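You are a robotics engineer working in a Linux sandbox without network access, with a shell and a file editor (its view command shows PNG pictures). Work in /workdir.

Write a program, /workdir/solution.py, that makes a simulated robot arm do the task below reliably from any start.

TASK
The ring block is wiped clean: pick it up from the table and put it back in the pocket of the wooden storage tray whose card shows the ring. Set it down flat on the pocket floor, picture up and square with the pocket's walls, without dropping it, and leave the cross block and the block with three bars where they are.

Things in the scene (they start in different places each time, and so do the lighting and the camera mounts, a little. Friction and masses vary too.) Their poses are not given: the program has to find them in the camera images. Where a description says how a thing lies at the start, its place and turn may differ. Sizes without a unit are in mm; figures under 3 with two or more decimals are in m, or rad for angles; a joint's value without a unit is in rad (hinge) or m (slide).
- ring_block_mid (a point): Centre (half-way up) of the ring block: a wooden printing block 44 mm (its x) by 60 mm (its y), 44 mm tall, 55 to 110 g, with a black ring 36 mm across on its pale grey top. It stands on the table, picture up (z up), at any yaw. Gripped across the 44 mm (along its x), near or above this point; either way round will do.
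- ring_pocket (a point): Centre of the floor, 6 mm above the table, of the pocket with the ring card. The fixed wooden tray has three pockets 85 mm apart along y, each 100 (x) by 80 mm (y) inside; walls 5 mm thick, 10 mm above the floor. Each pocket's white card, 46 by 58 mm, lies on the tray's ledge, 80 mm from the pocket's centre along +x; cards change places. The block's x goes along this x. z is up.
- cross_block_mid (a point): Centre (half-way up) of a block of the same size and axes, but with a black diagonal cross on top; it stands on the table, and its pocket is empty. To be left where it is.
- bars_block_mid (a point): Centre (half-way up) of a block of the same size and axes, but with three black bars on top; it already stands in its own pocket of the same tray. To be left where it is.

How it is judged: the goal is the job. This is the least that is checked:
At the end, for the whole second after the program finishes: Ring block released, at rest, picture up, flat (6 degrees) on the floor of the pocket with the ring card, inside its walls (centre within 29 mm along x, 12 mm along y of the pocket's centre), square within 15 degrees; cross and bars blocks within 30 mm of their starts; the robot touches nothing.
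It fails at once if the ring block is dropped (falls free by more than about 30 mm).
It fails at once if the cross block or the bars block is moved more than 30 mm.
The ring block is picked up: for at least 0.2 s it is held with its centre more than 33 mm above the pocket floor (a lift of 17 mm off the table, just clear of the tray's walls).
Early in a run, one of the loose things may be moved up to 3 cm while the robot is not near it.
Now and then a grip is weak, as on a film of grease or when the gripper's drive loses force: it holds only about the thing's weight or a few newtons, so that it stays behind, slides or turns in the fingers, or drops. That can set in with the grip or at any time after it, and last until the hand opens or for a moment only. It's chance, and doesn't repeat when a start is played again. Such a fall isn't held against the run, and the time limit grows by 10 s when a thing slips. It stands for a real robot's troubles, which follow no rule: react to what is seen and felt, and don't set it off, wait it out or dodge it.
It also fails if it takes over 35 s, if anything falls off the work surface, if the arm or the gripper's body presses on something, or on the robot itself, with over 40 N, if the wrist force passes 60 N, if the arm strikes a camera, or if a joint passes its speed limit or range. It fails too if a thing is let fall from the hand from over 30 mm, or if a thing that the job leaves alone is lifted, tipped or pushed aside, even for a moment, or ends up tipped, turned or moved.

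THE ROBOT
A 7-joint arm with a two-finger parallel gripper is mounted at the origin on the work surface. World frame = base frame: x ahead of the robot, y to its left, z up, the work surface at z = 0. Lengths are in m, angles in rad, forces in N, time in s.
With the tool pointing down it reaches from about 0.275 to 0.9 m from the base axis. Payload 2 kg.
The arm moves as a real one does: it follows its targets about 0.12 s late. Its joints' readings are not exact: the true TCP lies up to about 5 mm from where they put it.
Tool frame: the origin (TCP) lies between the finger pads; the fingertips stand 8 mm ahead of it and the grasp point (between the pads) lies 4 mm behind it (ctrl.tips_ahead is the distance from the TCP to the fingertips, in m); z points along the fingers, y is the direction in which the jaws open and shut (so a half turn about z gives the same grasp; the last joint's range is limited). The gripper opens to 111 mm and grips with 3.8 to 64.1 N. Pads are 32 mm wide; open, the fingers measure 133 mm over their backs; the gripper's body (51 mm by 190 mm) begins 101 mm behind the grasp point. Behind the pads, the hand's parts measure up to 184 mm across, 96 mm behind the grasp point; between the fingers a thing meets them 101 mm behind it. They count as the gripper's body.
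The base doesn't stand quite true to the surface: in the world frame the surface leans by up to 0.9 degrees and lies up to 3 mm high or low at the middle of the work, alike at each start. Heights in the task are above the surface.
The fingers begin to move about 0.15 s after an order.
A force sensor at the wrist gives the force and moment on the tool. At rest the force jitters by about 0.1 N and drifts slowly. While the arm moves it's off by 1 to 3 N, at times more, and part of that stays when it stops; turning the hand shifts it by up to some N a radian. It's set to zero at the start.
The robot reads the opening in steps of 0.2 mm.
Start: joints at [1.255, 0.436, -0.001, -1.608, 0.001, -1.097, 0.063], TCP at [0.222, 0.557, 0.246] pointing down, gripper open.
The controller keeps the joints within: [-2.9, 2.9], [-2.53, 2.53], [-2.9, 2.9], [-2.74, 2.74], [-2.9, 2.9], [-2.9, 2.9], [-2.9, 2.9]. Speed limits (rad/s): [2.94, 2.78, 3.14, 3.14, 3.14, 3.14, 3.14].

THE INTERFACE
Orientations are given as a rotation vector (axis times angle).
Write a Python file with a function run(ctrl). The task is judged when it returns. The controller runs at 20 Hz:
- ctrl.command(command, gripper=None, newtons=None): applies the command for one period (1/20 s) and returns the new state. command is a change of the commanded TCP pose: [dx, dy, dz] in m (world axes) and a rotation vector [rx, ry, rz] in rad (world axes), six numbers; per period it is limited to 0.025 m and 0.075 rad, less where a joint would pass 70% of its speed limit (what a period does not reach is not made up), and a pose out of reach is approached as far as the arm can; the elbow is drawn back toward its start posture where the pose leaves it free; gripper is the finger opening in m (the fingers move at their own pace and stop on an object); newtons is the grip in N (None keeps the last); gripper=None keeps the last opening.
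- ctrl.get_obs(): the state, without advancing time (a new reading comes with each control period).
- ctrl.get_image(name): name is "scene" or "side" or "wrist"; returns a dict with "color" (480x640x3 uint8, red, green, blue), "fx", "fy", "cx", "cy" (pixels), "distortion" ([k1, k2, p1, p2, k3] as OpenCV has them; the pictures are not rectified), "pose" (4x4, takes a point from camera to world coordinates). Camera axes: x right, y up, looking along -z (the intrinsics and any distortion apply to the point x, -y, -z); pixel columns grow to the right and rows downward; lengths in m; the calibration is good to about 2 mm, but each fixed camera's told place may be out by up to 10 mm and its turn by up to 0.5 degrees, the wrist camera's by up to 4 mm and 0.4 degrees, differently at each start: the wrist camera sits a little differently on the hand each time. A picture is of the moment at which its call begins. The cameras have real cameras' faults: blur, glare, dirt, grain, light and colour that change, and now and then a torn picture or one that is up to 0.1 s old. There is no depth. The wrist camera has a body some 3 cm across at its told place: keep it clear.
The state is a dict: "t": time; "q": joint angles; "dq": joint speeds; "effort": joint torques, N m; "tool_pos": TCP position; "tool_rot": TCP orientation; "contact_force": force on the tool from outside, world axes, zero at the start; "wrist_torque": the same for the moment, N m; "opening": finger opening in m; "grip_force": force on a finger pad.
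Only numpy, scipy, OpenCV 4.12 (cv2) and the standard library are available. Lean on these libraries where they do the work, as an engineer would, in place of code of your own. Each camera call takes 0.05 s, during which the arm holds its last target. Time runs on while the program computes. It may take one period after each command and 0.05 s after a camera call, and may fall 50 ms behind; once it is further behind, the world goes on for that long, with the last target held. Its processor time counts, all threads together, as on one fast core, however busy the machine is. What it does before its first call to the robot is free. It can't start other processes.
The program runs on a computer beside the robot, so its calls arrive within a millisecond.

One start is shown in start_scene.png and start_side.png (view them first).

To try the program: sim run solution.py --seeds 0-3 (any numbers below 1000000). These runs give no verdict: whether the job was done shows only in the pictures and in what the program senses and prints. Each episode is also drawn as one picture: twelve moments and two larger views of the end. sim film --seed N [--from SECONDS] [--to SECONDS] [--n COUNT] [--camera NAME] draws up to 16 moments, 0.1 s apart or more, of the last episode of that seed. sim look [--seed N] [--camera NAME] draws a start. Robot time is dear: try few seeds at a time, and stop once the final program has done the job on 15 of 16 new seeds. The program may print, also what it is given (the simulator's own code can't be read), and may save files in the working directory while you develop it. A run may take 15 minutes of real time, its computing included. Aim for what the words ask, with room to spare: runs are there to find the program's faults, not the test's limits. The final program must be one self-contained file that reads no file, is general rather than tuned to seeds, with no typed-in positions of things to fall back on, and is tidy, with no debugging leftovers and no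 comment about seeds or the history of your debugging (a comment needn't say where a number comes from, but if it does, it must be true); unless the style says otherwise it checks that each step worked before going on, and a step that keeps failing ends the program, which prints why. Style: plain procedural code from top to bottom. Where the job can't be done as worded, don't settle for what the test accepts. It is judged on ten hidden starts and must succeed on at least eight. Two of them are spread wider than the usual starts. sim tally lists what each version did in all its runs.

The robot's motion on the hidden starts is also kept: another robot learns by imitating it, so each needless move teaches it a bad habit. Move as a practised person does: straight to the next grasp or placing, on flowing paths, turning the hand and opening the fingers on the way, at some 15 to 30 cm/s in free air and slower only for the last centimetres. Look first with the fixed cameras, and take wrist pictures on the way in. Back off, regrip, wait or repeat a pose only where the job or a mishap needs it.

View /workdir/start_scene.png

View /workdir/start_side.png

```bash
cd /workdir; ls -la; sim --help; sim run --help; sim look --help; nproc; python3 -V
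```

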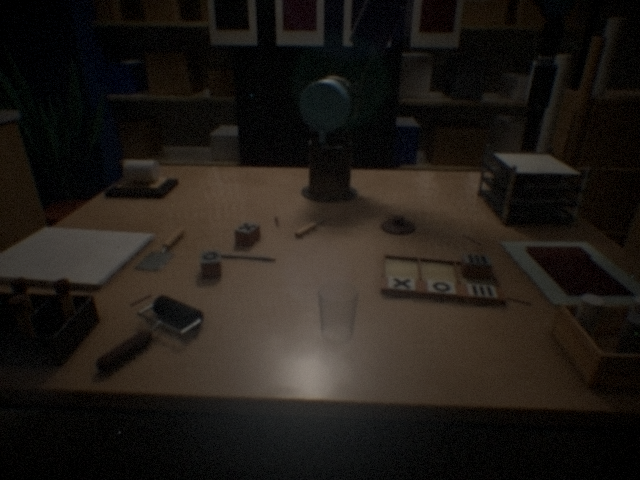

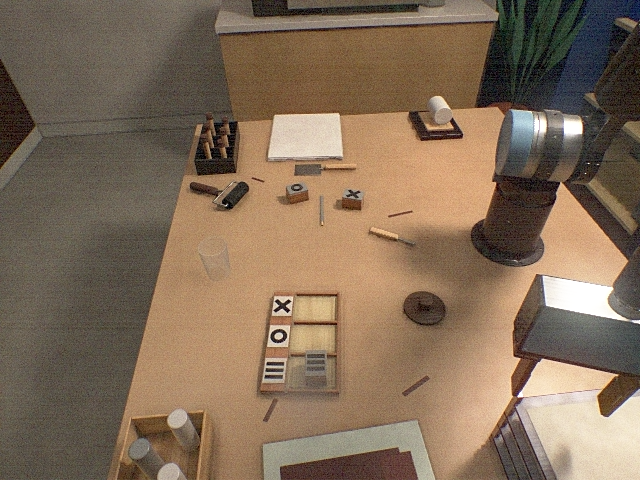

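```text
total 1088
drwxr-xr-x  3 agent agent   4096 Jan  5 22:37 .
drwxr-xr-x 23 root  root    4096 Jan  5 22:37 ..
drwxr-xr-x  2 agent agent   4096 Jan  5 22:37 pics
-rw-r--r--  1 agent agent 463562 Jan  1  1970 start_scene.png
-rw-r--r--  1 agent agent 634479 Jan  1  1970 start_side.png
usage: sim [-h] {run,look,film,tally} ...

positional arguments:
  {run,look,film,tally}

options:
  -h, --help            show this help message and exit
usage: sim run [-h] [--seeds SEEDS] [--film] program

positional arguments:
  program

options:
  -h, --help     show this help message and exit
  --seeds SEEDS
  --film
usage: sim look [-h] [--seed SEED] [--camera CAMERA]

options:
  -h, --help       show this help message and exit
  --seed SEED
  --camera CAMERA
4
Python 3.13.15
```

```bash
cd /workdir; mkdir -p data; cat > grab.py <<'E'
import numpy as np, pickle, glob, time
def run(ctrl):
    o=ctrl.get_obs()
    d={'obs':o}
    for n in ('side','scene','wrist'):
        d[n]=[ctrl.get_image(n) for _ in range(2)]
    np.set_printoptions(precision=4,suppress=True)
    fn='data/s_%d.pkl'%(int(d['side'][0]['color'].sum())%100000)
    print(fn,o,[a for a in dir(ctrl) if a[0]!='_'])
    for n in ('side','scene','wrist'):
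        print(n,{k:v for k,v in d[n][0].items() if k!='color'})
    pickle.dump(d,open(fn,'wb'))
E
time sim run grab.py --seeds 0-1; ls pics data
```

```text
seed 0: ran (1.6 s)
  peaks (forces smoothed over 0.04 s; joint_speed as a share of its limit): {'wrist_N': 0.03, 'joint_speed': 0.0}
  printed:
    data/s_54027.pkl {'t': 0.0, 'q': array([ 1.2554,  0.437 , -0.0011, -1.609 ,  0.0007, -1.0971,  0.063 ]), 'dq': array([-0.0028, -0.0009, -0.0023, -0.0002,  0.0012,  0.0051,  0.0004]), 'effort': array([ -0.2893, -39.3758,  -2.2007,  13.8285,  -0.717 ,  -0.0224,
             0.0092]), 'tool_pos': array([0.2222, 0.5568, 0.2458]), 'tool_rot': array([ 2.6001,  1.7618, -0.002 ]), 'contact_force': array([0., 0., 0.]), 'wrist_torque': array([-0.0017, -0.0011, -0.0026]), 'grip_force': 0.0, 'opening': 0.111241} ['MotionError', 'command', 'get_image', 'get_obs', 'tips_ahead']
    side {'fx': 431.4, 'fy': 430.9333333333333, 'cx': 329.1466666666667, 'cy': 240.1, 'distortion': array([-0.0546,  0.0641,  0.0003, -0.    , -0.0207]), 'pose': array([[-0.9982, -0.0173,  0.0575,  0.5834],
           [ 0.0543, -0.6696,  0.7407,  0.8268],
           [ 0.0257,  0.7425,  0.6694,  0.8126],
           [ 0.    ,  0.    ,  0.    ,  1.    ]])}
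    scene {'fx': 429.8, 'fy': 429.6, 'cx': 320.5, 'cy': 239.9, 'distortion': array([-0.028 ,  0.0185,  0.    ,  0.    ,  0.    ]), 'pose': array([[-0.0263, -0.4591,  0.888 ,  1.4352],
           [ 0.9995, -0.0265,  0.0159,  0.0108],
           [ 0.0162,  0.888 ,  0.4596,  0.5341],
           [ 0.    ,  0.    ,  0.    ,  1.    ]])}
    wrist {'fx': 391.36, 'fy': 390.91, 'cx': 322.73, 'cy': 239.64, 'distortion': array([-0.0546,  0.0603,  0.0001,  0.0009, -0.0196]), 'pose': array([[ 0.9289,  0.3598,  0.088 ,  0.2302],
           [-0.3704,  0.9025,  0.2197,  0.634 ],
           [-0.0004, -0.2367,  0.9716,  0.4345],
           [ 0.    ,  0.    ,  0.    ,  1.    ]])}
seed 1: ran (1.6 s)
  peaks (forces smoothed over 0.04 s; joint_speed as a share of its limit): {'wrist_N': 0.03, 'joint_speed': 0.0}
  printed:
    data/s_46661.pkl {'t': 0.0, 'q': array([ 1.2554,  0.437 , -0.0011, -1.609 ,  0.0007, -1.0971,  0.063 ]), 'dq': array([-0.0024,  0.0001,  0.003 ,  0.0022,  0.0015,  0.003 ,  0.0012]), 'effort': array([ -0.288 , -39.3658,  -2.1959,  13.8404,  -0.7081,  -0.0185,
             0.009 ]), 'tool_pos': array([0.2222, 0.5568, 0.2458]), 'tool_rot': array([ 2.6001,  1.7618, -0.002 ]), 'contact_force': array([0., 0., 0.]), 'wrist_torque': array([ 0.0026, -0.0059,  0.0017]), 'grip_force': 0.0, 'opening': 0.111241} ['MotionError', 'command', 'get_image', 'get_obs', 'tips_ahead']
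    side {'fx': 431.4, 'fy': 430.9333333333333, 'cx': 329.1466666666667, 'cy': 240.1, 'distortion': array([-0.0546,  0.0641,  0.0003, -0.    , -0.0207]), 'pose': array([[-0.996 , -0.0658,  0.0604,  0.5831],
           [ 0.0889, -0.67  ,  0.737 ,  0.8406],
           [-0.008 ,  0.7395,  0.6732,  0.8276],
           [ 0.    ,  0.    ,  0.    ,  1.    ]])}
    scene {'fx': 429.8, 'fy': 429.6, 'cx': 320.5, 'cy': 239.9, 'distortion': array([-0.028 ,  0.0185,  0.    ,  0.    ,  0.    ]), 'pose': array([[ 0.0031, -0.4375,  0.8992,  1.4394],
           [ 0.9998, -0.0141, -0.0103, -0.0092],
           [ 0.0171,  0.8991,  0.4374,  0.4917],
           [ 0.    ,  0.    ,  0.    ,  1.    ]])}
    wrist {'fx': 391.36, 'fy': 390.91, 'cx': 322.73, 'cy': 239.64, 'distortion': array([-0.0546,  0.0603,  0.0001,  0.0009, -0.0196]), 'pose': array([[ 0.9289,  0.3598,  0.088 ,  0.2302],
           [-0.3704,  0.9025,  0.2197,  0.634 ],
           [-0.0004, -0.2367,  0.9716,  0.4345],
           [ 0.    ,  0.    ,  0.    ,  1.    ]])}
2 run
data:
s_46661.pkl
s_54027.pkl

pics:

real	0m3.393s
user	0m0.024s
sys	0m0.000s
```

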